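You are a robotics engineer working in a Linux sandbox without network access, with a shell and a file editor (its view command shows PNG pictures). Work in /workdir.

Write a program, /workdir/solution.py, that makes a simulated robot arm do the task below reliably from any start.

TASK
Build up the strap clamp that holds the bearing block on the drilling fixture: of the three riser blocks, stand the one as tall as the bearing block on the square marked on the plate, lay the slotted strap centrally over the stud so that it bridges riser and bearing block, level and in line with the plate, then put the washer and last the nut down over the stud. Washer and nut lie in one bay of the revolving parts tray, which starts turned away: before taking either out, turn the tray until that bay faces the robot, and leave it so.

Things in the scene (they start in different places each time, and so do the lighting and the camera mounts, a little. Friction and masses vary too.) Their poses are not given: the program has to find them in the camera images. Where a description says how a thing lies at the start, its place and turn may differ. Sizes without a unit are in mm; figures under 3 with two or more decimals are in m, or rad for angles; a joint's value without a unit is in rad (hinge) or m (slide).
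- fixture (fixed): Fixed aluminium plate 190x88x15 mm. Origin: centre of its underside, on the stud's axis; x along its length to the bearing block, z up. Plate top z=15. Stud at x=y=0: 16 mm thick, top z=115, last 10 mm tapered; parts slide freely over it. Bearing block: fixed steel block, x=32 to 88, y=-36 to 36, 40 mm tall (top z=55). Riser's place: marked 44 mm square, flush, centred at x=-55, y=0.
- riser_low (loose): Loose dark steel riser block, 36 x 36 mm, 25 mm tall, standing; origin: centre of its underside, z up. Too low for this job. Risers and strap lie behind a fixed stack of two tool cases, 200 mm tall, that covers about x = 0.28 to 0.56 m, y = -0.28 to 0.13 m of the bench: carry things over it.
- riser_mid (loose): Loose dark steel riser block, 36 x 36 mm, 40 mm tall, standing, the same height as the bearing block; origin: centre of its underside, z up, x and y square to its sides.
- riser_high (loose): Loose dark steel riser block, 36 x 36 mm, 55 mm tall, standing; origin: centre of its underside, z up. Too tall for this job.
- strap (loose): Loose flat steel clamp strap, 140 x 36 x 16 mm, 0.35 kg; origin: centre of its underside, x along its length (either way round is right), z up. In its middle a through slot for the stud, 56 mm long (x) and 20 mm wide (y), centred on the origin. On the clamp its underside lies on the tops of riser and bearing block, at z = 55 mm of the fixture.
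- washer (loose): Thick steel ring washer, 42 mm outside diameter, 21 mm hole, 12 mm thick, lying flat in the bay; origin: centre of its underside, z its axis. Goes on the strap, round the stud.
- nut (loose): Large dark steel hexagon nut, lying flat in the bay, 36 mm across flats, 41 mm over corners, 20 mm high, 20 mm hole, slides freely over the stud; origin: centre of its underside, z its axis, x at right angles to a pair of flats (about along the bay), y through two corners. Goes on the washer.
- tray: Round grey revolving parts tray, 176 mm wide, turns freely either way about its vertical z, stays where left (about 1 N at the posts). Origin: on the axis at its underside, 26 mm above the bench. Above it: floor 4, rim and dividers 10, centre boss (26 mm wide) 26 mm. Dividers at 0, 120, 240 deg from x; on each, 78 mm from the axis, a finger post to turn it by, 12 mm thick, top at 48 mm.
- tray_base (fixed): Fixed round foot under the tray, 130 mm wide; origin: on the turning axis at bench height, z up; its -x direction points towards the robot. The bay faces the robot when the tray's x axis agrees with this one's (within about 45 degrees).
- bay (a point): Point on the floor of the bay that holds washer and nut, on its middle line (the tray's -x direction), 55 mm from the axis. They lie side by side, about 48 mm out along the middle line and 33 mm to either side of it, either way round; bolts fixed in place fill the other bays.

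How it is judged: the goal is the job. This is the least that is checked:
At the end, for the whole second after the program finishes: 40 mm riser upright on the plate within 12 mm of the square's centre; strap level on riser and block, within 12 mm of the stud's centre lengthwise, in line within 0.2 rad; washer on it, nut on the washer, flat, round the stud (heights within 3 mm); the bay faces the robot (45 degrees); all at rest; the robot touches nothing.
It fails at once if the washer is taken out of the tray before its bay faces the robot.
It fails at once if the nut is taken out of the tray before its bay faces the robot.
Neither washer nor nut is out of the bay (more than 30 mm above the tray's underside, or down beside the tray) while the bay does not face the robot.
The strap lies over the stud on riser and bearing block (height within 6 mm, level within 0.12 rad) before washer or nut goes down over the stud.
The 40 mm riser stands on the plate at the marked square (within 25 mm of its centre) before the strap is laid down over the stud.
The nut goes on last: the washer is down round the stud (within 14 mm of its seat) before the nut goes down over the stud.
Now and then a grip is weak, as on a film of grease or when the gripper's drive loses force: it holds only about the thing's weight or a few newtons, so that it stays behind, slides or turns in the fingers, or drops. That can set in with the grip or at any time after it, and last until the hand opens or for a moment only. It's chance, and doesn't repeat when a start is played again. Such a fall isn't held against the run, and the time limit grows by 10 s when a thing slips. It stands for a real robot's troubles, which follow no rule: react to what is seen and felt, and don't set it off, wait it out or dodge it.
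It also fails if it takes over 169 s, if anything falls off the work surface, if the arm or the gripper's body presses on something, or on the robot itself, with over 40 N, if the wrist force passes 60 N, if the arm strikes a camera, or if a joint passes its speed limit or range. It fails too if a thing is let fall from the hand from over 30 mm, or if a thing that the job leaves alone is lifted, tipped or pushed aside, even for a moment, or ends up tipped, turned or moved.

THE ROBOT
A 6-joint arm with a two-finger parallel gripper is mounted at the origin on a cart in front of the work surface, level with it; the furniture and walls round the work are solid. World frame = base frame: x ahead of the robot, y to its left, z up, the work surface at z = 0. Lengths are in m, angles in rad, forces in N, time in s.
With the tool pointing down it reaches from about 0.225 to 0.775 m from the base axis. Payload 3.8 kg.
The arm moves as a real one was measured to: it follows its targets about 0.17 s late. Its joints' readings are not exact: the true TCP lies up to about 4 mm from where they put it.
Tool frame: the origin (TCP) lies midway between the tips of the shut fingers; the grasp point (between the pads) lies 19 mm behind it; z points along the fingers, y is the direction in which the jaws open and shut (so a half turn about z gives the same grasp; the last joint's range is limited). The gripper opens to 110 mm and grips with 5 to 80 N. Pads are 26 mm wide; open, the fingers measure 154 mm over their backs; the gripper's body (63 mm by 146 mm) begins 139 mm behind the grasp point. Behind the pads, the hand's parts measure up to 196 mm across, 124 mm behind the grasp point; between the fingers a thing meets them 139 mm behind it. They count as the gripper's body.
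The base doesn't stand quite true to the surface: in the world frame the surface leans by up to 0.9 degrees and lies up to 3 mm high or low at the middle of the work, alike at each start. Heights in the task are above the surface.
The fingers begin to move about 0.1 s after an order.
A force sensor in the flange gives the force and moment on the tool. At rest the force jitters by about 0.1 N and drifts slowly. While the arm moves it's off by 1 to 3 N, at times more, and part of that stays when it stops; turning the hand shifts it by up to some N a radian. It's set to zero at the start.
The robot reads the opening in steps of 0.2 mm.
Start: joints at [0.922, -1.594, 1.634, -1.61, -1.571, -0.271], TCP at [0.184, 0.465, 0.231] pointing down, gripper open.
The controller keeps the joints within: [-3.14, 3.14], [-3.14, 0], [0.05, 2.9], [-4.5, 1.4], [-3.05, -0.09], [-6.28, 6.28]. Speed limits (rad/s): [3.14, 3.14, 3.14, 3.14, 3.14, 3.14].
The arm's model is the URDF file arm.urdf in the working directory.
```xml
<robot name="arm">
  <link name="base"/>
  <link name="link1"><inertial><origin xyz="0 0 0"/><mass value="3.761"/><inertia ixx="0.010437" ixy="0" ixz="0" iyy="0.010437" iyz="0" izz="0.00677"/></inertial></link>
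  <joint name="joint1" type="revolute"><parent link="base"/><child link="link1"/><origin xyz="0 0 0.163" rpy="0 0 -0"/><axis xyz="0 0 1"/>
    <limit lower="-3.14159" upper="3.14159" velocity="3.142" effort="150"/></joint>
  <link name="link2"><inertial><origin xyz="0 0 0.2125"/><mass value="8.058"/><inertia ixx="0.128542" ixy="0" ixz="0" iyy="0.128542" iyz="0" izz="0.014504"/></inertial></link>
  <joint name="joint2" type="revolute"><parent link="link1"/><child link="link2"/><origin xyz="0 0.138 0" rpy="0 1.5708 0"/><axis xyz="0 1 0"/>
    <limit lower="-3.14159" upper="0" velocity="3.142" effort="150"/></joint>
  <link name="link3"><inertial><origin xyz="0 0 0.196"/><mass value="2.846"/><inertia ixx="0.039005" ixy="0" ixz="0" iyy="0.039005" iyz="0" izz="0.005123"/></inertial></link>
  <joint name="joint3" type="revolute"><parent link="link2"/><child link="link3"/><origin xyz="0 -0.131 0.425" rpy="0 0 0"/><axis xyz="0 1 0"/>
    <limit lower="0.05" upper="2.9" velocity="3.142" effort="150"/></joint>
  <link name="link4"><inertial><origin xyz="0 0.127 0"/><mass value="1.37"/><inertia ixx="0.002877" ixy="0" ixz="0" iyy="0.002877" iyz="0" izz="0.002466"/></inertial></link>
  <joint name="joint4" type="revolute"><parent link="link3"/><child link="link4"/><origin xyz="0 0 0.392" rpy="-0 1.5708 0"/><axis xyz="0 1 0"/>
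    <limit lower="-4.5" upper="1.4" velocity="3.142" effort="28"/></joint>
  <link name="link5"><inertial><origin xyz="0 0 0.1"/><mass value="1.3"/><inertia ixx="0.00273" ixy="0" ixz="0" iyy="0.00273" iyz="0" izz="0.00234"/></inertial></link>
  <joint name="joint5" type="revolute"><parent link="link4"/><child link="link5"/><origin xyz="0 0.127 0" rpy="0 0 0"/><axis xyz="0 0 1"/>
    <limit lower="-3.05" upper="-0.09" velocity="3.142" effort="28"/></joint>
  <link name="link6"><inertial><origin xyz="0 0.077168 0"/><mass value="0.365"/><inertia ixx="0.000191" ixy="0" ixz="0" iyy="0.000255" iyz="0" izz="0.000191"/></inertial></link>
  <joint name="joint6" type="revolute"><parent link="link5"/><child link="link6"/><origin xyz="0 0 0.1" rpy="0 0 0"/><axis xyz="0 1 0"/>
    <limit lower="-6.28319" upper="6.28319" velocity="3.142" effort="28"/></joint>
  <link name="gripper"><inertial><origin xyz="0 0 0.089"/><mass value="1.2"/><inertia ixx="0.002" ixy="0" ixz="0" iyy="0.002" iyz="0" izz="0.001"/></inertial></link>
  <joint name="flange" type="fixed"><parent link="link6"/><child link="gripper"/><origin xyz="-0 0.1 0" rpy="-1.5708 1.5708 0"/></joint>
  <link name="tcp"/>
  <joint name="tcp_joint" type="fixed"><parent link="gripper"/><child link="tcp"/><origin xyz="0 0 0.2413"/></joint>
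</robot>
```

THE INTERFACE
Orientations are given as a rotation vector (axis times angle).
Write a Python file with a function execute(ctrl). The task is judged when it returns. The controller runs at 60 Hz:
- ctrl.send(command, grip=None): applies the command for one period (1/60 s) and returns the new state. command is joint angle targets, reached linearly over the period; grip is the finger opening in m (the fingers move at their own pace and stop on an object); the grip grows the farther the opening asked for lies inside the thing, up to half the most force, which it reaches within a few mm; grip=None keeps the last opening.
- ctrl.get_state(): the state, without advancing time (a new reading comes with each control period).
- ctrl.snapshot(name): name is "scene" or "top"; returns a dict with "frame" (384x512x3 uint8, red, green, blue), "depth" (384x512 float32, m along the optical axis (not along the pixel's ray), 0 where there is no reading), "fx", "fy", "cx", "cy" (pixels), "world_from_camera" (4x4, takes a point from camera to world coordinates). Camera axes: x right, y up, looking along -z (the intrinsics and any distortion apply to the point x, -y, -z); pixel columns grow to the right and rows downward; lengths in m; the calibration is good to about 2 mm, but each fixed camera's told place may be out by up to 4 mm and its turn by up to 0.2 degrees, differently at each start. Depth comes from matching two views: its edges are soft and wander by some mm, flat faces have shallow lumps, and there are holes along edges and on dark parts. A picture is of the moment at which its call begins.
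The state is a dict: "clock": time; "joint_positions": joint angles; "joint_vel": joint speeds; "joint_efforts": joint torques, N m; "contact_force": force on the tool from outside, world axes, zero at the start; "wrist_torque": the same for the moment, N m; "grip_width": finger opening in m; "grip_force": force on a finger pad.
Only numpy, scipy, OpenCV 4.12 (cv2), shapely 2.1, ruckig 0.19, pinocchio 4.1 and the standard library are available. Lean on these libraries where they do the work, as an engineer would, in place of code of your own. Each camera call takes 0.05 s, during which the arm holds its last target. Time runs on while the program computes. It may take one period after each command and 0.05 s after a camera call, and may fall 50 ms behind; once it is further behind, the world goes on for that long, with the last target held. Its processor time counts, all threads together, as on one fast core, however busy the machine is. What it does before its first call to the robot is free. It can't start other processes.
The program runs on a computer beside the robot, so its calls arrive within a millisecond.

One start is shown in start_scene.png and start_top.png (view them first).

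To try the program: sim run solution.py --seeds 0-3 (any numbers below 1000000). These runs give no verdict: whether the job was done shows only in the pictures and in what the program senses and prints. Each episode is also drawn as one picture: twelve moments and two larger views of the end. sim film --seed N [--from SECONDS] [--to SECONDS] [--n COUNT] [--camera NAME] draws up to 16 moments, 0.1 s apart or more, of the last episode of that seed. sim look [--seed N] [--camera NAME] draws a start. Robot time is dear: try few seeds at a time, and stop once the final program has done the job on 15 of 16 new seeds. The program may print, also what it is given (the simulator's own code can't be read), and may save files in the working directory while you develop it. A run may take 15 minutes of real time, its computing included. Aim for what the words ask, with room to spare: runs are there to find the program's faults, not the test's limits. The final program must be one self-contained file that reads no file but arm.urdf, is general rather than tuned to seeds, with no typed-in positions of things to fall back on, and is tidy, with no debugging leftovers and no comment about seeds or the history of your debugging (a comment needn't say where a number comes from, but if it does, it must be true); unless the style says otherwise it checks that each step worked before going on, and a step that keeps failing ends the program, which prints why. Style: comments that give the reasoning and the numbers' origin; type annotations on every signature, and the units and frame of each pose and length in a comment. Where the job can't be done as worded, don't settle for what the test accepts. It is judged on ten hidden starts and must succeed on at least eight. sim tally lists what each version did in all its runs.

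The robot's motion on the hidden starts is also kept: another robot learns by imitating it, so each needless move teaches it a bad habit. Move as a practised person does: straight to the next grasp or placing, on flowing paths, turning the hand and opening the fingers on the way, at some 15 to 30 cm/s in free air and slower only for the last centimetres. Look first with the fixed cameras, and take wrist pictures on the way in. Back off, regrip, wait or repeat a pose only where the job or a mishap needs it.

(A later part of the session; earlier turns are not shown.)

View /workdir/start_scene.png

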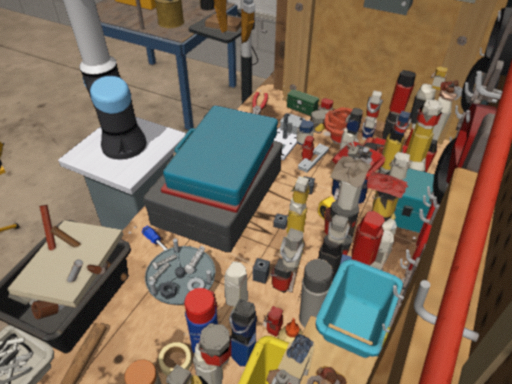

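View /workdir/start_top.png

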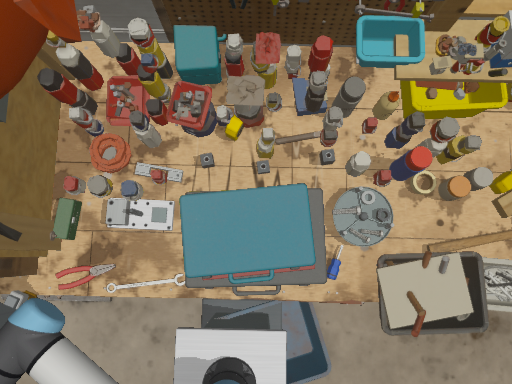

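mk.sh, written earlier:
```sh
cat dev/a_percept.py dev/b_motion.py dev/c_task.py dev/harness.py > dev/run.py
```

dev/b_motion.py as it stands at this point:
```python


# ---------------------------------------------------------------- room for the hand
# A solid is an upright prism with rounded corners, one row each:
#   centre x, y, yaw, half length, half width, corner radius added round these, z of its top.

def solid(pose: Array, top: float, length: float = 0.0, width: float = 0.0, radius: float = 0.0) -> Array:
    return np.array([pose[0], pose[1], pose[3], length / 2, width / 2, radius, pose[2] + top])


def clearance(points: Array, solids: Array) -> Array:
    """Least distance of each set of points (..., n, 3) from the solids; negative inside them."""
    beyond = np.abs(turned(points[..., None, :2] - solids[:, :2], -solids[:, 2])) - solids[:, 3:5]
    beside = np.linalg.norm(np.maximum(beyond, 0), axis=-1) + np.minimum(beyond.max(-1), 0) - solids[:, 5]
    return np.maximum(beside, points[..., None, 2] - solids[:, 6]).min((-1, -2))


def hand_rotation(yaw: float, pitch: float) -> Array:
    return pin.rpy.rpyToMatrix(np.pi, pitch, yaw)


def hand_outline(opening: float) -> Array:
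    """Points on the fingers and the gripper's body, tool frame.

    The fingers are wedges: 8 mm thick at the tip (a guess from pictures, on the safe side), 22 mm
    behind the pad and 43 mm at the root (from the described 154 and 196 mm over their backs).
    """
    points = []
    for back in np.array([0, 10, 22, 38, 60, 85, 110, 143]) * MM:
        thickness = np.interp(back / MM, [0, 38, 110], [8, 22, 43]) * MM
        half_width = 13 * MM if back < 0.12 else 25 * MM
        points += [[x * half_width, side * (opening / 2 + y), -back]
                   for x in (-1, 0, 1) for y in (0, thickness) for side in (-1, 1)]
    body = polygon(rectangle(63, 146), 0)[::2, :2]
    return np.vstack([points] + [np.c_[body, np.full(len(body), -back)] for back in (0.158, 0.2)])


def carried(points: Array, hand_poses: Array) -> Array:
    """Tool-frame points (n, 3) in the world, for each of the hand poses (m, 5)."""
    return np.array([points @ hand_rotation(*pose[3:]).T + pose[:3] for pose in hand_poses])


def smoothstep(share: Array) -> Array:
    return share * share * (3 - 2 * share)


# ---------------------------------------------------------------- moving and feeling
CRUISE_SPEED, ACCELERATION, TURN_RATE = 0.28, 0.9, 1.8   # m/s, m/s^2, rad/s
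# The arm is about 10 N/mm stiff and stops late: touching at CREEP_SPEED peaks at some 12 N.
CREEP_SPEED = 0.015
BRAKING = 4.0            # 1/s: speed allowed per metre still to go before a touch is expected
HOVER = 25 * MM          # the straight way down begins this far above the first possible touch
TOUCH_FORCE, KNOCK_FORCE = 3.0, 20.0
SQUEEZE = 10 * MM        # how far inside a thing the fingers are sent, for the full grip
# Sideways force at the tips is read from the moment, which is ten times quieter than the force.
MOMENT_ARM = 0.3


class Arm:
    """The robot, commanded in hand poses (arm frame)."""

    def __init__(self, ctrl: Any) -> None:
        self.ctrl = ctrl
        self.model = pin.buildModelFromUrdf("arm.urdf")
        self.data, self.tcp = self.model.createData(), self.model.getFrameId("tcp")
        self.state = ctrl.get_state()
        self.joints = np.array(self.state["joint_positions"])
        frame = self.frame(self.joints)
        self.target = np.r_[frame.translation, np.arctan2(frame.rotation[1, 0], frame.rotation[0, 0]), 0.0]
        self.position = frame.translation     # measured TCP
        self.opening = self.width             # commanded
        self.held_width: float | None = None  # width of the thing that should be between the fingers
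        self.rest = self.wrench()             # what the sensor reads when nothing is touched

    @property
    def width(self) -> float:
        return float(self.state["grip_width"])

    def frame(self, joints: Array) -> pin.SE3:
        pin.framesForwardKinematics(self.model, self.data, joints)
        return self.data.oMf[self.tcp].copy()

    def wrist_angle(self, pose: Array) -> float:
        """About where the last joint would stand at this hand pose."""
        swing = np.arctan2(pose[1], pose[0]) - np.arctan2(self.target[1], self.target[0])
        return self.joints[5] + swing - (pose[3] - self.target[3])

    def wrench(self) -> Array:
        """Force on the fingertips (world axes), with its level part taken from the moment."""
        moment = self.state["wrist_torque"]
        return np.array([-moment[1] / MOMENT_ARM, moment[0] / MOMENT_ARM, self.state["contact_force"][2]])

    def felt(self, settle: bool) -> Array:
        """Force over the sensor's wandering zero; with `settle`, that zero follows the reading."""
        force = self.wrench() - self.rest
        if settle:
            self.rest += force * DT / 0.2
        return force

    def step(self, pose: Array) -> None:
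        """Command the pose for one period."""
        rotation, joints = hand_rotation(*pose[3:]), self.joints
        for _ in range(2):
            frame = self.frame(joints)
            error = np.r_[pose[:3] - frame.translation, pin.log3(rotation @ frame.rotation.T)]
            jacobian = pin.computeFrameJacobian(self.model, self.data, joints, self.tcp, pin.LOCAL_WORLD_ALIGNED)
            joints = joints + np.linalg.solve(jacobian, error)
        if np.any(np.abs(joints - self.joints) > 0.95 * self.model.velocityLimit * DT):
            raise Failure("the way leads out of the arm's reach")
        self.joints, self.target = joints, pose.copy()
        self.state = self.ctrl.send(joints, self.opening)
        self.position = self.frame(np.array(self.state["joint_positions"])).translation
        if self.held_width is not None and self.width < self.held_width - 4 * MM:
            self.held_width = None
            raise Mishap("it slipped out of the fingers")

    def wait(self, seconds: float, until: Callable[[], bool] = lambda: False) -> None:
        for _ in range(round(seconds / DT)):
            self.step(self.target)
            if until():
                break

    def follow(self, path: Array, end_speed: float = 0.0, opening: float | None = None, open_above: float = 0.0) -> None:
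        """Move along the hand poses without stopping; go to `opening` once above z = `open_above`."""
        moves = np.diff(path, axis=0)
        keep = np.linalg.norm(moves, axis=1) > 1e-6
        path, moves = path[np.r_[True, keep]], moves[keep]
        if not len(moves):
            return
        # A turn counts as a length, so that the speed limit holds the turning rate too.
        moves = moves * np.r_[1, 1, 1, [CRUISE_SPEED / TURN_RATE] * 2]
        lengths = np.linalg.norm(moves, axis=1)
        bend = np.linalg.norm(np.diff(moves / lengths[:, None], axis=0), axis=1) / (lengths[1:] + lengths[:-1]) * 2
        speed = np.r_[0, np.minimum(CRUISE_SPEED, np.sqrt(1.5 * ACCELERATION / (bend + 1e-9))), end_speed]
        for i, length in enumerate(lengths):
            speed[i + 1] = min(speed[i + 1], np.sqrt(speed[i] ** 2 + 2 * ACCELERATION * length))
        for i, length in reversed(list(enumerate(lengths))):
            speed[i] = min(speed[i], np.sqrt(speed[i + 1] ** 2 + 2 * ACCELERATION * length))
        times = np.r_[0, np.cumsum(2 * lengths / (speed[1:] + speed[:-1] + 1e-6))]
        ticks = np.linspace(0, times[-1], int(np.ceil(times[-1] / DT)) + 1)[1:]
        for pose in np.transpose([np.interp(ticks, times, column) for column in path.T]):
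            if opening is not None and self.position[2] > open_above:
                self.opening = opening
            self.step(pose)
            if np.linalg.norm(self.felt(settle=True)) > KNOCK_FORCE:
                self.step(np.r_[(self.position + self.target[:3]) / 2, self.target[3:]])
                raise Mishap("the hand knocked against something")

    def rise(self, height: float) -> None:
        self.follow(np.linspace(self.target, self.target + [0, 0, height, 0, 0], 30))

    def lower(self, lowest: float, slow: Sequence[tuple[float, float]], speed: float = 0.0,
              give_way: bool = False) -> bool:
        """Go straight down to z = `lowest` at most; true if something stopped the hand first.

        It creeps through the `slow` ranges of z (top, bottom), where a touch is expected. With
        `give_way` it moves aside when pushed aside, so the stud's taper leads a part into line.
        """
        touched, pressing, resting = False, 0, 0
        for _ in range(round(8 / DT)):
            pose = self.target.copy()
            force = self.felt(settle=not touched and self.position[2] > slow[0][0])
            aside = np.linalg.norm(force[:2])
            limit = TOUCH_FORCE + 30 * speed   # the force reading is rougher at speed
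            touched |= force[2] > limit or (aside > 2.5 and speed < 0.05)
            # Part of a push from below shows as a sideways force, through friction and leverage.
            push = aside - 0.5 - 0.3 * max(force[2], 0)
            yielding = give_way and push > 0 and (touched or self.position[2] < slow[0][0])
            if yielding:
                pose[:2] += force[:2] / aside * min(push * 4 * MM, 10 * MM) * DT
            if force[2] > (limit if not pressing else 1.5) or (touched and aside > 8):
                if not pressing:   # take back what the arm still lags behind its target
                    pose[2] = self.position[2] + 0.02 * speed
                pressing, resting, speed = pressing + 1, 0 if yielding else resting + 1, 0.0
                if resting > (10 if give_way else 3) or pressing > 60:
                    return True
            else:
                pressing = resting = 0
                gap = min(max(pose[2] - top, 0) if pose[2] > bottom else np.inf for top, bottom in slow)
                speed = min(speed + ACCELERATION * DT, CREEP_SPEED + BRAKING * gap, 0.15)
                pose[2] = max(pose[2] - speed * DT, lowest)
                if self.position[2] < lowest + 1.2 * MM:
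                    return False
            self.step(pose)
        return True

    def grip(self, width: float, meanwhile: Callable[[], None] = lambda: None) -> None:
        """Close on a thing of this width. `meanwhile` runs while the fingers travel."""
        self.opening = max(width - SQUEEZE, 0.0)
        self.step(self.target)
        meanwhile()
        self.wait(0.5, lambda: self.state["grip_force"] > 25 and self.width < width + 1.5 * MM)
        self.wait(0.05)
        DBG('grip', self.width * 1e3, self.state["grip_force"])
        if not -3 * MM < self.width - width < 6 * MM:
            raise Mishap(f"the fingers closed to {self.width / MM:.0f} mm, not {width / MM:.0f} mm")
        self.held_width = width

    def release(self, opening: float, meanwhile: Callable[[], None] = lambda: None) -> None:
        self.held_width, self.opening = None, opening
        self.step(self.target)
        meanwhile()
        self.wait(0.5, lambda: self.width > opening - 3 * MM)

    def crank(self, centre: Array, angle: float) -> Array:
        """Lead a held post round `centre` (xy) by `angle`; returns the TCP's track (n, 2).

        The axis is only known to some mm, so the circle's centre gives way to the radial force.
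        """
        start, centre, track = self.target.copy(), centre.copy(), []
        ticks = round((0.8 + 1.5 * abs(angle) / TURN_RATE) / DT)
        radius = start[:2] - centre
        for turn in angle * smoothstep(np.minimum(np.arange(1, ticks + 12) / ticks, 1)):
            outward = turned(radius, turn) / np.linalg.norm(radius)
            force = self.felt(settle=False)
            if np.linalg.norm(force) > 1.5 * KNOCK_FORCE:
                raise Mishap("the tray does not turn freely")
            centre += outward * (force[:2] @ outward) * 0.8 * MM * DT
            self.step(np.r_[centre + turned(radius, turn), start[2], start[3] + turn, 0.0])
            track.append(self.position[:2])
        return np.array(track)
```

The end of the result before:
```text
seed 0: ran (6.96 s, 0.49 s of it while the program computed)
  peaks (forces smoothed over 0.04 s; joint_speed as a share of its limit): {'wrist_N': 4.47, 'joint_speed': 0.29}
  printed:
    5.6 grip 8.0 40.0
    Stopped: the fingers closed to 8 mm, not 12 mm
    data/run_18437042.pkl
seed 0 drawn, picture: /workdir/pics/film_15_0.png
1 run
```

```bash
cd /workdir; cat > dev/lg.py <<'E'
import pickle,sys,glob,os,numpy as np,pinocchio as pin
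np.set_printoptions(precision=2,suppress=True,linewidth=200)
M=pin.buildModelFromUrdf('arm.urdf');D=M.createData();F=M.getFrameId('tcp')
def fk(q):
    pin.framesForwardKinematics(M,D,np.array(q));return D.oMf[F].translation.copy()*1e3
f=sys.argv[1] if sys.argv[1]!='-' else max(glob.glob('data/run_*'),key=os.path.getmtime)
log,pics,ev=pickle.load(open(f,'rb'));a,b,n=float(sys.argv[2]),float(sys.argv[3]),int(sys.argv[4])
for q,g,s in [l for l in log if a<=l[2]['clock']<=b][::n]:
    m=s['wrist_torque'];print('%.2f'%s['clock'],fk(q),fk(s['joint_positions']),'F',s['contact_force'],'M',np.array([-m[1],m[0]])/.3,'g %.1f %.1f %.1f'%(g*1e3,s['grip_width']*1e3,s['grip_force']))
E
python dev/lg.py - 4.4 6 3
```

```text
4.41 [ 413.27 -354.83  124.65] [ 410.94 -345.42  165.44] F [ 3.22 -4.65  0.55] M [ 0.51 -1.05] g 38.0 38.0 0.0
4.46 [ 413.44 -355.45  114.02] [ 411.96 -349.22  152.44] F [ 4.68 -5.32 -0.07] M [ 0.56 -1.09] g 38.0 38.0 0.0
4.51 [ 413.5  -355.65  105.87] [ 412.63 -351.82  139.74] F [ 4.04 -5.77 -0.89] M [ 0.46 -0.99] g 38.0 38.0 0.0
4.56 [ 413.51 -355.7    99.17] [ 413.02 -353.47  128.09] F [ 4.43 -4.46 -1.67] M [ 0.42 -0.93] g 38.0 38.0 0.0
4.61 [ 413.51 -355.7    91.76] [ 413.24 -354.46  117.99] F [ 3.32 -4.8  -0.69] M [ 0.39 -0.74] g 38.0 38.0 0.0
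4.66 [ 413.51 -355.7    85.18] [ 413.4  -355.07  109.18] F [ 3.97 -5.54 -0.33] M [ 0.36 -0.67] g 38.0 38.0 0.0
4.71 [ 413.51 -355.7    79.84] [ 413.49 -355.42  101.16] F [ 3.69 -5.74  0.35] M [ 0.44 -0.7 ] g 38.0 38.0 0.0
4.76 [ 413.51 -355.7    75.49] [ 413.51 -355.57   93.89] F [ 3.84 -5.61 -0.83] M [ 0.49 -0.69] g 38.0 38.0 0.0
4.81 [ 413.51 -355.7    71.96] [ 413.51 -355.63   87.51] F [ 3.46 -5.68 -0.44] M [ 0.42 -0.62] g 38.0 38.0 0.0
4.86 [ 413.51 -355.7    69.08] [ 413.5  -355.64   82.06] F [ 3.72 -5.72 -0.85] M [ 0.42 -0.67] g 38.0 38.0 0.0
4.91 [ 413.51 -355.7    66.75] [ 413.49 -355.66   77.52] F [ 4.25 -5.29 -0.5 ] M [ 0.38 -0.64] g 38.0 38.0 0.0
4.96 [ 413.51 -355.7    64.85] [ 413.48 -355.65   73.71] F [ 3.39 -5.07 -0.38] M [ 0.39 -0.62] g 38.0 38.0 0.0
5.01 [ 413.51 -355.7    63.3 ] [ 413.48 -355.65   70.56] F [ 3.89 -5.33 -0.39] M [ 0.39 -0.63] g 38.0 38.0 0.0
5.06 [ 413.51 -355.7    62.05] [ 413.47 -355.65   67.96] F [ 4.06 -5.47 -0.46] M [ 0.44 -0.67] g 38.0 38.0 0.0
5.11 [ 413.51 -355.7    61.03] [ 413.5  -355.69   65.89] F [ 2.95 -5.35 -0.13] M [ 0.4  -0.66] g 38.0 38.0 0.0
5.16 [ 413.51 -355.7    60.34] [ 413.49 -355.67   64.15] F [ 2.62 -5.59 -0.5 ] M [ 0.32 -0.67] g 38.0 38.0 0.0
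5.21 [ 413.51 -355.7    60.34] [ 413.48 -355.66   62.74] F [ 3.41 -5.52 -0.06] M [ 0.32 -0.64] g 38.0 38.0 0.0
5.26 [ 413.51 -355.7    60.34] [ 413.47 -355.65   61.73] F [ 3.74 -5.54  0.18] M [ 0.38 -0.68] g 38.0 38.0 0.0
5.31 [ 413.51 -355.7    60.34] [ 413.47 -355.65   61.11] F [ 3.99 -5.18 -0.59] M [ 0.44 -0.64] g 2.0 38.0 0.0
5.36 [ 413.51 -355.7    60.34] [ 413.48 -355.66   60.76] F [ 3.63 -4.81  0.28] M [ 0.39 -0.58] g 2.0 38.0 0.0
5.41 [ 413.51 -355.7    60.34] [ 413.49 -355.67   60.57] F [ 3.64 -4.72  0.01] M [ 0.38 -0.64] g 2.0 33.2 0.0
5.46 [ 413.51 -355.7    60.34] [ 413.5  -355.68   60.46] F [ 3.71 -5.3  -0.12] M [ 0.38 -0.97] g 2.0 18.0 0.5
5.51 [ 413.51 -355.7    60.34] [ 413.49 -355.65   60.41] F [ 2.41 -6.29  2.87] M [-1.81 -2.08] g 2.0 8.0 41.1
5.56 [ 413.51 -355.7    60.34] [ 413.49 -355.68   60.45] F [ 3.18 -4.29  1.91] M [-0.46  0.34] g 2.0 8.0 40.0
```

```bash
cd /workdir; sed -i 's/^SQUEEZE = 10 \* MM /SQUEEZE = 14 * MM /; s/self.held_width - 4 \* MM/self.held_width - 8 * MM/; s/if not -3 \* MM < self.width - width < 6/if not -8 * MM < self.width - width < 6/' dev/b_motion.py; sh dev/mk.sh; sim run dev/run.py --seeds 0
```

```text
seed 0: ran (46.3 s, 0.25 s of it while the program computed)
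  peaks (forces smoothed over 0.04 s; joint_speed as a share of its limit): {'wrist_N': 11.93, 'joint_speed': 0.4}
  printed:
    5.3 grip 8.0 40.001
    8.8 crank 2.779 [-2.187 -2.121] 76.655 0.054
    8.8 choose [ 0.639 -0.14   0.013 -0.435  0.   ] 17.818
    11.2 pick False 1.08
    11.4 grip 34.0 39.983
    11.4 choose [0.428 0.215 0.025 1.427 0.   ] 12.0
    15.6 place riser True [0.2  0.12 0.4 ] [0.428 0.215 0.025] 1.427
    15.8 choose [0.609 0.13  0.003 1.517 0.419] 2.952
    18.6 pick False 1.155
    18.9 grip 33.5 40.795
    18.9 choose [0.436 0.27  0.057 1.427 0.419] 109.341
    23.3 place strap True [-0.402 -0.645  0.575] [0.435 0.269 0.057] 1.427
    23.3 tray error -0.014
    23.5 choose [ 0.468 -0.325  0.038  0.132  0.   ] 5.25
    27.9 rim True -1.565
    28.3 grip 37.25 39.999
    28.3 choose [0.435 0.269 0.074 1.253 0.   ] 78.703
    33.8 place washer True [0.252 0.107 0.708] [0.435 0.269 0.075] 1.253
    34.0 choose [ 0.428 -0.378  0.037 -1.108  0.   ] 4.668
    38.2 pick False 1.097
    38.5 grip 33.75 40.001
    38.5 choose [0.435 0.269 0.086 0.206 0.   ] 57.111
    44.0 place nut True [0.258 0.081 0.329] [0.435 0.269 0.087] 0.206
    data/run_18507299.pkl
seed 0 drawn, picture: /workdir/pics/film_16_0.png
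1 run
```

View /workdir/pics/film_16_0.png

```bash
cd /workdir; python dev/lg.py - 5.3 9 10; python dev/lg.py - 20.8 23.6 4;python dev/lg.py - 27.4 28.5 3;  python dev/lg.py - 31.6 34 5
```

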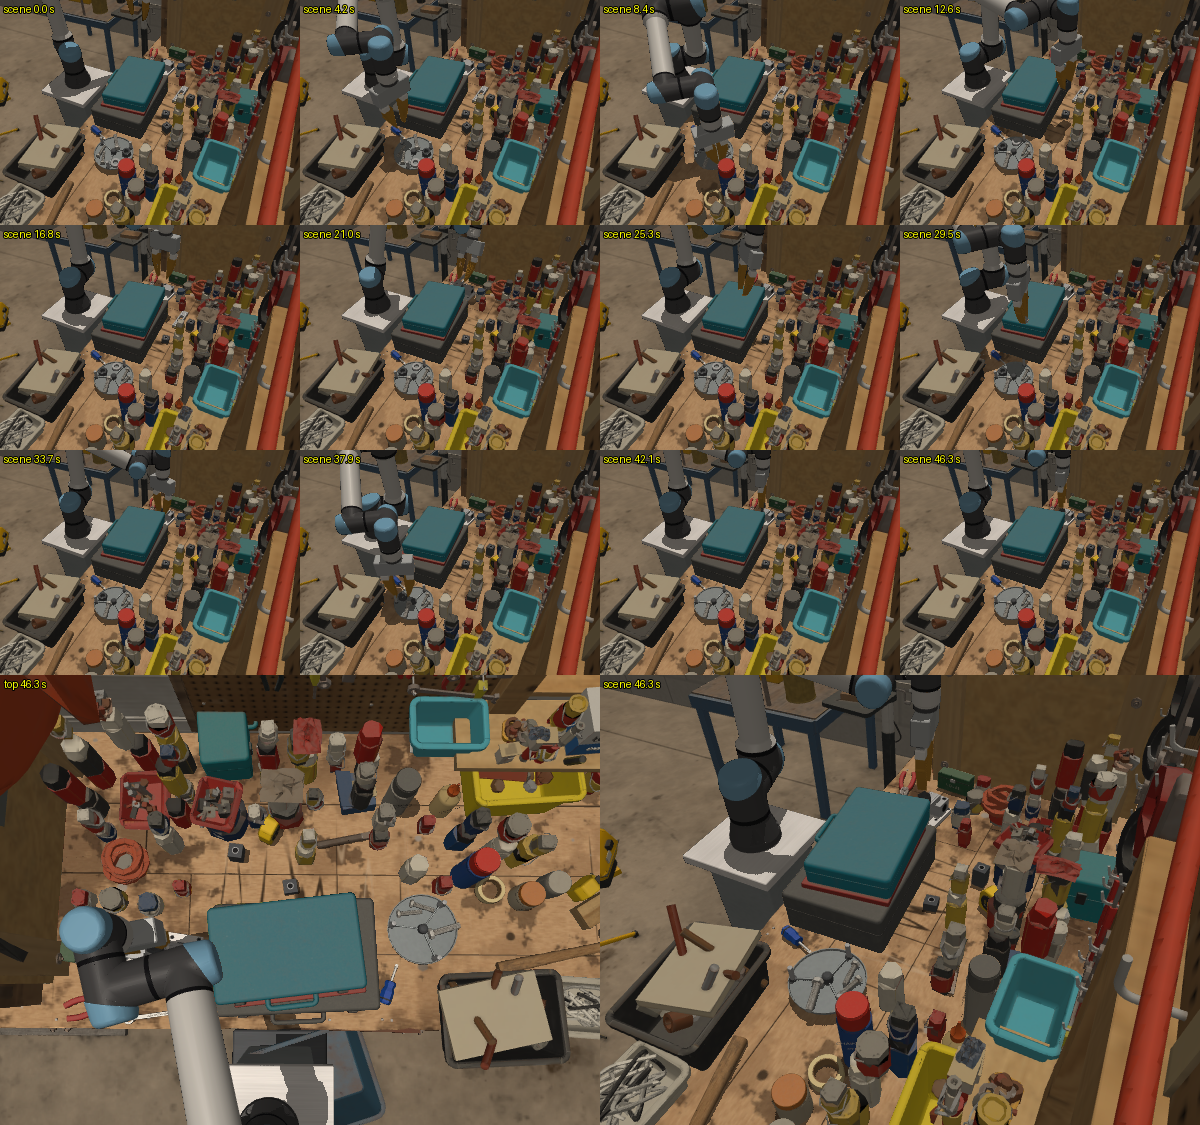

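```text
5.30 [ 413.51 -355.7    60.34] [ 413.48 -355.69   60.45] F [ 2.79 -4.26  2.  ] M [-0.58  0.47] g 0.0 8.0 40.0
5.47 [ 412.95 -357.05   60.34] [ 413.43 -355.81   60.45] F [ 2.78 -4.17  2.44] M [-0.4   0.45] g 0.0 8.0 40.0
5.63 [ 411.66 -361.67   60.34] [ 412.82 -357.66   60.46] F [ 2.6  -3.15  2.37] M [-0.4   0.78] g 0.0 8.0 40.0
5.80 [ 410.18 -369.3    60.34] [ 411.49 -362.44   60.48] F [ 1.86 -2.38  3.26] M [-1.73  1.35] g 0.0 8.0 40.0
5.97 [ 409.26 -379.59   60.34] [ 409.99 -370.22   60.51] F [ 0.99 -2.03  5.53] M [-3.24  1.56] g 0.0 8.0 40.0
6.13 [ 409.96 -392.06   60.34] [ 409.24 -380.65   60.52] F [-0.71 -2.06  4.84] M [-3.67  1.26] g 0.0 8.0 40.0
6.30 [ 413.3  -405.92   60.34] [ 410.24 -393.18   60.62] F [-1.23 -1.8   4.94] M [-3.62  0.97] g 0.0 8.0 40.0
6.47 [ 419.87 -420.09   60.34] [ 413.86 -407.04   60.72] F [-1.53 -1.26  5.43] M [-3.58  0.53] g 0.0 8.0 40.0
6.63 [ 429.86 -433.33   60.34] [ 420.7  -421.11   60.84] F [-1.15 -0.31  5.86] M [-3.28  0.34] g 0.0 8.0 40.0
6.80 [ 443.01 -444.35   60.34] [ 430.95 -434.1    60.95] F [-1.63  0.17  6.29] M [-2.74  0.61] g 0.0 8.0 40.0
6.97 [ 458.46 -452.19   60.34] [ 444.14 -444.92   61.05] F [-2.28  0.36  7.31] M [-2.78  0.39] g 0.0 8.0 40.0
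7.13 [ 475.07 -456.34   60.34] [ 459.52 -452.57   61.14] F [-3.64  0.54  8.34] M [-2.92  0.07] g 0.0 8.0 40.0
7.30 [ 491.56 -456.77   60.34] [ 475.97 -456.58   61.2 ] F [-4.   -0.53  7.62] M [-2.95 -0.51] g 0.0 8.0 40.0
7.47 [ 506.8  -453.99   60.34] [ 492.26 -456.94   61.23] F [-5.03 -0.29  7.98] M [-2.93 -0.93] g 0.0 8.0 40.0
7.63 [ 519.92 -448.85   60.34] [ 507.32 -454.16   61.33] F [-6.25 -1.14  8.45] M [-3.08 -1.13] g 0.0 8.0 40.0
7.80 [ 530.41 -442.47   60.34] [ 520.24 -449.09   61.32] F [-6.01 -1.9   8.29] M [-2.83 -1.79] g 0.0 8.0 40.0
7.97 [ 538.19 -436.05   60.34] [ 530.59 -442.87   61.3 ] F [-6.56 -3.18  7.86] M [-2.54 -2.23] g 0.0 8.0 40.0
8.13 [ 543.37 -430.65   60.34] [ 538.26 -436.62   61.28] F [-6.8  -4.07  6.85] M [-2.39 -2.52] g 0.0 8.0 40.0
8.30 [ 546.2  -427.17   60.34] [ 543.38 -431.45   61.27] F [-6.04 -4.46  6.73] M [-1.85 -2.85] g 0.0 8.0 40.0
8.47 [ 546.87 -426.23   60.34] [ 546.13 -428.19   61.26] F [-6.48 -4.73  6.62] M [-1.71 -2.87] g 0.0 8.0 40.0
8.63 [ 546.85 -426.21   60.34] [ 546.93 -427.16   61.25] F [-6.33 -5.04  5.88] M [-1.54 -2.97] g 30.0 8.0 40.0
8.80 [ 546.85 -426.21   60.34] [ 546.86 -426.37   60.6 ] F [-5.34 -2.53 -0.45] M [-0.66 -0.22] g 30.0 23.8 0.0
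8.97 [ 546.85 -426.21   66.41] [ 546.79 -426.15   60.69] F [-5.91 -3.09 -0.27] M [-0.65 -0.39] g 30.0 29.8 0.0
20.80 [435.61 269.58 134.1 ] [437.76 268.16 154.79] F [-1.85 -9.41 -3.6 ] M [0.32 5.03] g 22.0 33.5 40.0
20.87 [435.61 269.58 129.54] [436.46 268.96 145.1 ] F [-1.06 -8.95 -3.47] M [0.5  4.81] g 22.0 33.5 40.0
20.93 [435.61 269.58 126.07] [435.87 269.32 137.76] F [-1.23 -9.38 -3.65] M [0.58 4.71] g 22.0 33.5 40.0
21.00 [435.61 269.58 123.44] [435.6  269.46 132.21] F [-1.31 -9.27 -2.63] M [0.65 4.59] g 22.0 33.5 40.0
21.07 [435.61 269.58 121.44] [435.48 269.52 128.02] F [-0.66 -9.55 -2.25] M [0.67 4.5 ] g 22.0 33.5 40.0
21.13 [435.61 269.58 119.93] [435.42 269.56 124.83] F [-0.67 -8.98 -2.65] M [0.65 4.48] g 22.0 33.5 40.0
21.20 [435.61 269.58 118.78] [435.44 269.6  122.46] F [-0.92 -8.96 -1.78] M [0.68 4.44] g 22.0 33.5 40.0
21.27 [435.61 269.58 117.78] [435.39 269.59 120.59] F [-0.51 -8.96 -2.23] M [0.66 4.47] g 22.0 33.5 40.0
21.33 [435.61 269.58 116.78] [435.39 269.59 119.15] F [-0.52 -8.88 -2.09] M [0.61 4.48] g 22.0 33.5 40.0
21.40 [435.61 269.58 115.78] [435.39 269.59 117.96] F [-0.46 -8.68 -2.01] M [0.71 4.42] g 22.0 33.5 40.0
21.47 [435.61 269.58 114.78] [435.4  269.6  116.87] F [-1.2  -9.11 -2.8 ] M [0.68 4.51] g 22.0 33.5 40.0
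21.53 [435.61 269.58 113.78] [435.4  269.6  115.83] F [-1.12 -8.66 -2.38] M [0.66 4.43] g 22.0 33.5 40.0
21.60 [435.61 269.58 112.78] [435.41 269.6  114.82] F [-0.28 -9.33 -2.31] M [0.7 4.4] g 22.0 33.5 40.0
21.67 [435.61 269.58 111.78] [435.41 269.6  113.81] F [-0.54 -8.83 -2.94] M [0.74 4.47] g 22.0 33.5 40.0
21.73 [435.61 269.58 110.78] [435.41 269.6  112.8 ] F [-0.62 -8.72 -2.56] M [0.67 4.49] g 22.0 33.5 40.0
21.80 [435.61 269.58 109.78] [435.41 269.6  111.81] F [-0.4  -8.79 -2.07] M [0.68 4.47] g 22.0 33.5 40.0
21.87 [435.61 269.58 108.78] [435.4 269.6 110.8] F [-0.59 -9.23 -1.43] M [0.65 4.4 ] g 22.0 33.5 40.0
21.93 [435.61 269.58 107.78] [435.4  269.61 109.81] F [-0.79 -9.14 -1.33] M [0.65 4.37] g 22.0 33.5 40.0
22.00 [435.61 269.58 106.78] [435.4 269.6 108.8] F [-1.25 -8.96 -1.83] M [0.67 4.44] g 22.0 33.5 40.0
22.07 [435.61 269.58 103.28] [435.41 269.6  107.78] F [-0.45 -9.26 -1.38] M [0.63 4.33] g 22.0 33.5 40.0
22.13 [435.61 269.58  95.78] [435.5  269.64 106.11] F [-0.89 -9.32 -1.49] M [0.62 4.16] g 22.0 33.5 40.0
22.20 [435.61 269.58  86.34] [435.6  269.69 102.37] F [-0.97 -8.74 -1.34] M [0.63 4.08] g 22.0 33.5 40.0
22.27 [435.61 269.58  79.06] [435.64 269.73  96.11] F [-0.86 -8.76 -1.36] M [0.63 4.32] g 22.0 33.5 40.0
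22.33 [435.61 269.58  73.54] [435.52 269.67  88.77] F [-0.13 -8.7  -2.17] M [0.65 4.48] g 22.0 33.5 40.0
22.40 [435.61 269.58  69.34] [435.43 269.62  81.9 ] F [-1.31 -8.67 -2.64] M [0.68 4.57] g 22.0 33.5 40.0
22.47 [435.61 269.58  66.16] [435.37 269.59  76.1 ] F [-1.44 -8.93 -3.11] M [0.67 4.57] g 22.0 33.5 40.0
22.53 [435.61 269.58  63.75] [435.35 269.57  71.43] F [-0.81 -9.18 -2.59] M [0.67 4.52] g 22.0 33.5 40.0
22.60 [435.61 269.58  61.92] [435.34 269.57  67.77] F [-1.49 -8.89 -2.38] M [0.66 4.48] g 22.0 33.5 40.0
22.67 [435.61 269.58  60.53] [435.39 269.59  64.97] F [-0.92 -9.62 -2.52] M [0.79 4.47] g 22.0 33.5 40.0
22.73 [435.61 269.58  59.46] [435.34 269.57  62.75] F [-0.97 -8.85 -2.37] M [0.65 4.46] g 22.0 33.5 40.0
22.80 [435.61 269.58  58.46] [435.35 269.57  61.09] F [-0.58 -8.38 -2.45] M [0.71 4.51] g 22.0 33.5 40.0
22.87 [435.61 269.58  57.46] [435.36 269.57  59.77] F [-0.23 -8.24 -2.14] M [0.67 4.5 ] g 22.0 33.5 40.0
22.93 [435.61 269.58  56.46] [435.37 269.58  58.62] F [-1.1  -8.59 -2.37] M [0.71 4.44] g 22.0 33.5 40.0
23.00 [435.61 269.58  55.46] [435.38 269.58  57.55] F [-1.24 -9.55 -0.63] M [0.43 3.97] g 22.0 33.5 40.0
23.07 [435.4  269.22  57.65] [435.69 269.53  57.26] F [-4.74 -9.37 16.89] M [-4.13 -3.51] g 22.0 33.5 40.0
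23.13 [435.14 268.75  57.65] [435.73 269.47  57.4 ] F [-0.74 -9.34  6.09] M [0.06 1.24] g 22.0 33.5 40.0
23.20 [435.14 268.73  57.65] [435.58 269.3   57.46] F [-0.95 -8.68  2.1 ] M [1.   3.14] g 22.0 33.5 40.0
23.27 [435.14 268.73  57.65] [435.33 269.05  57.48] F [-0.72 -8.82  0.56] M [0.94 3.51] g 22.0 33.5 40.0
23.33 [435.14 268.73  57.65] [435.19 268.91  57.49] F [-0.64 -8.62  0.26] M [0.98 3.74] g 48.0 33.5 40.0
23.45 [435.14 268.73  57.65] [435.1  268.79  57.51] F [-1.15 -9.19  2.03] M [0.35 2.4 ] g 48.0 38.5 0.0
23.52 [435.14 268.73  57.65] [435.15 268.75  57.62] F [-1.16 -8.65  2.18] M [0.31 2.45] g 48.0 45.8 0.0
23.58 [435.14 268.73  60.57] [435.11 268.72  57.69] F [-0.59 -9.01  1.54] M [0.32 2.51] g 48.0 47.5 0.0
27.40 [ 468.14 -325.48   42.09] [ 468.11 -325.44   45.15] F [-5.21 -6.    0.24] M [-0.61 -0.74] g 54.0 54.0 0.0
27.45 [ 468.14 -325.48   41.34] [ 468.12 -325.45   44.09] F [-5.6  -6.1   0.53] M [-0.64 -0.73] g 54.0 54.0 0.0
27.50 [ 468.14 -325.48   40.59] [ 468.13 -325.46   43.16] F [-5.58 -5.49  0.45] M [-0.64 -0.7 ] g 54.0 54.0 0.0
27.55 [ 468.14 -325.48   39.84] [ 468.13 -325.47   42.32] F [-5.91 -5.8   0.16] M [-0.67 -0.76] g 54.0 54.0 0.0
27.60 [ 468.14 -325.48   39.09] [ 468.13 -325.47   41.52] F [-5.86 -5.83  0.34] M [-0.71 -0.7 ] g 54.0 54.0 0.0
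27.65 [ 468.14 -325.48   38.34] [ 468.14 -325.48   40.74] F [-5.93 -6.11  0.03] M [-0.74 -0.72] g 54.0 54.0 0.0
27.70 [ 468.14 -325.48   37.59] [ 468.14 -325.48   39.97] F [-5.69 -6.24 -0.04] M [-0.66 -0.73] g 54.0 54.0 0.0
27.75 [ 468.14 -325.48   36.84] [ 468.14 -325.48   39.22] F [-5.94 -6.39  0.28] M [-0.65 -0.74] g 54.0 54.0 0.0
27.80 [ 468.14 -325.48   36.09] [ 468.14 -325.49   38.47] F [-5.98 -6.17  0.39] M [-0.7  -0.77] g 54.0 54.0 0.0
27.85 [ 468.14 -325.48   35.34] [ 468.16 -325.49   37.74] F [-6.61 -5.88  2.16] M [-0.86 -0.46] g 54.0 54.0 0.9
27.90 [ 468.14 -325.48   37.61] [ 468.23 -325.56   37.11] F [-6.4  -5.63  4.9 ] M [-1.27  0.25] g 54.0 54.0 2.3
27.95 [ 468.14 -325.48   37.77] [ 468.27 -325.6    36.73] F [-6.74 -5.61  6.87] M [-1.68  0.69] g 54.0 54.0 3.5
28.00 [ 468.14 -325.48   37.77] [ 468.26 -325.58   37.  ] F [-6.86 -5.23  5.47] M [-1.63  0.51] g 54.0 54.0 2.6
28.05 [ 468.14 -325.48   37.77] [ 468.25 -325.59   37.37] F [-6.62 -5.41  3.84] M [-1.43  0.26] g 54.0 54.0 1.7
28.15 [ 468.14 -325.48   37.77] [ 468.22 -325.55   37.72] F [-5.87 -5.71  1.53] M [-1.1  -0.11] g 28.0 54.0 1.0
28.20 [ 468.14 -325.48   37.77] [ 468.22 -325.47   37.77] F [-5.88 -5.44  0.32] M [-0.69 -0.19] g 28.0 45.0 0.3
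28.25 [ 468.14 -325.48   37.77] [ 468.18 -325.49   37.76] F [-5.82 -6.18 -0.15] M [-0.62 -0.7 ] g 28.0 37.2 40.0
28.30 [ 468.14 -325.48   38.46] [ 468.17 -325.49   37.77] F [-5.64 -5.9  -0.09] M [-0.49 -0.73] g 28.0 37.2 40.0
28.35 [ 468.14 -325.48   40.53] [ 468.13 -325.46   37.82] F [-5.83 -6.32 -1.4 ] M [-0.64 -0.8 ] g 28.0 37.2 40.0
28.40 [ 468.14 -325.48   44.02] [ 468.04 -325.38   38.24] F [-5.7  -5.99 -1.22] M [-0.64 -0.73] g 28.0 37.2 40.0
28.45 [ 468.14 -325.48   50.27] [ 468.   -325.33   39.44] F [-5.95 -5.83 -2.33] M [-0.66 -0.73] g 28.0 37.2 40.0
28.50 [ 468.14 -325.48   58.84] [ 467.94 -325.27   41.89] F [-6.11 -6.59 -2.3 ] M [-0.65 -0.72] g 28.0 37.2 40.0
31.60 [435.14 268.73 128.08] [435.15 267.86 140.83] F [-1.85 -9.56 -1.36] M [-0.16 -0.96] g 28.0 37.2 40.0
31.68 [435.14 268.73 124.67] [435.07 268.39 133.69] F [-1.49 -8.85 -1.33] M [-0.12 -1.05] g 28.0 37.2 40.0
31.77 [435.14 268.73 122.26] [435.05 268.58 128.61] F [-1.61 -8.42 -1.38] M [-0.21 -1.02] g 28.0 37.2 40.0
31.85 [435.14 268.73 120.55] [435.05 268.65 125.03] F [-1.39 -8.72 -0.73] M [-0.15 -1.12] g 28.0 37.2 40.0
31.93 [435.14 268.73 119.26] [435.07 268.69 122.51] F [-1.77 -9.32 -1.19] M [-0.15 -1.06] g 28.0 37.2 40.0
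32.02 [435.14 268.73 118.01] [435.06 268.7  120.65] F [-1.56 -9.   -0.19] M [-0.14 -1.01] g 28.0 37.2 40.0
32.10 [435.14 268.73 116.76] [435.08 268.71 119.18] F [-1.64 -9.29 -0.93] M [-0.18 -1.04] g 28.0 37.2 40.0
32.18 [435.14 268.73 115.51] [435.08 268.71 117.84] F [-1.51 -9.67 -0.44] M [-0.17 -1.11] g 28.0 37.2 40.0
32.27 [435.14 268.73 114.26] [435.08 268.71 116.56] F [-1.85 -9.42 -0.36] M [-0.17 -1.08] g 28.0 37.2 40.0
32.35 [435.14 268.73 113.01] [435.09 268.71 115.31] F [-2.39 -8.87 -0.83] M [-0.27 -0.99] g 28.0 37.2 40.0
32.43 [435.14 268.73 111.76] [435.08 268.71 114.05] F [-1.64 -9.5  -1.17] M [-0.16 -1.09] g 28.0 37.2 40.0
32.52 [435.14 268.73 110.51] [435.09 268.71 112.8 ] F [-1.92 -9.39 -1.05] M [-0.18 -1.17] g 28.0 37.2 40.0
32.60 [435.14 268.73 109.26] [435.09 268.71 111.55] F [ -1.89 -10.03  -0.35] M [-0.14 -1.17] g 28.0 37.2 40.0
32.68 [435.14 268.73 108.01] [435.09 268.71 110.3 ] F [-1.83 -9.68 -0.09] M [-0.23 -1.07] g 28.0 37.2 40.0
32.77 [435.14 268.73 103.01] [435.11 268.72 108.98] F [-1.46 -9.35  0.15] M [-0.3  -1.01] g 28.0 37.2 40.0
32.85 [435.14 268.73  94.54] [435.21 268.77 106.06] F [-2.53 -9.43 -0.04] M [-0.21 -0.92] g 28.0 37.2 40.0
32.93 [435.14 268.73  88.37] [435.24 268.77 100.36] F [-1.87 -9.93 -0.38] M [-0.16 -0.99] g 28.0 37.2 40.0
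33.02 [435.14 268.73  84.  ] [435.13 268.76  93.96] F [-2.08 -9.09 -1.13] M [-0.15 -0.8 ] g 28.0 37.2 40.0
33.10 [435.14 268.73  80.91] [435.08 268.74  88.49] F [-1.78 -8.44 -0.3 ] M [-0.05 -0.78] g 28.0 37.2 40.0
33.18 [435.14 268.73  78.71] [435.07 268.73  84.27] F [-0.8 -8.9  0. ] M [ 0.04 -0.82] g 28.0 37.2 40.0
33.27 [435.14 268.73  77.16] [435.12 268.74  81.21] F [-0.56 -8.89 -0.89] M [ 0.19 -0.61] g 28.0 37.2 40.0
33.35 [435.15 268.74  75.91] [435.11 268.74  78.92] F [-0.48 -9.1  -0.71] M [ 0.27 -0.64] g 28.0 37.2 40.0
33.43 [435.16 268.74  74.66] [435.11 268.75  77.24] F [-1.16 -9.36 -0.04] M [ 0.09 -0.79] g 28.0 37.2 40.0
33.52 [435.16 268.74  73.41] [435.11 268.75  75.82] F [-1.83 -8.94 -1.06] M [ 0.01 -0.82] g 28.0 37.2 40.0
33.60 [435.16 268.74  75.07] [435.17 268.77  74.59] F [ -3.57 -10.56   9.98] M [-3.11 -1.85] g 28.0 37.2 40.0
33.68 [435.16 268.74  75.07] [435.5  268.88  74.67] F [-2.29 -9.4   6.33] M [-1.34 -1.15] g 28.0 37.2 40.0
33.77 [435.16 268.74  75.07] [435.35 268.82  74.87] F [-1.16 -9.1   0.31] M [ 0.02 -0.97] g 54.0 37.2 40.0
33.85 [435.16 268.74  75.07] [435.19 268.76  74.93] F [-1.69 -9.51 -0.35] M [-0.14 -1.07] g 54.0 37.2 40.0
33.93 [435.16 268.74  75.07] [435.16 268.74  75.  ] F [-2.1  -9.42  0.09] M [-0.18 -1.09] g 54.0 49.8 0.0
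```

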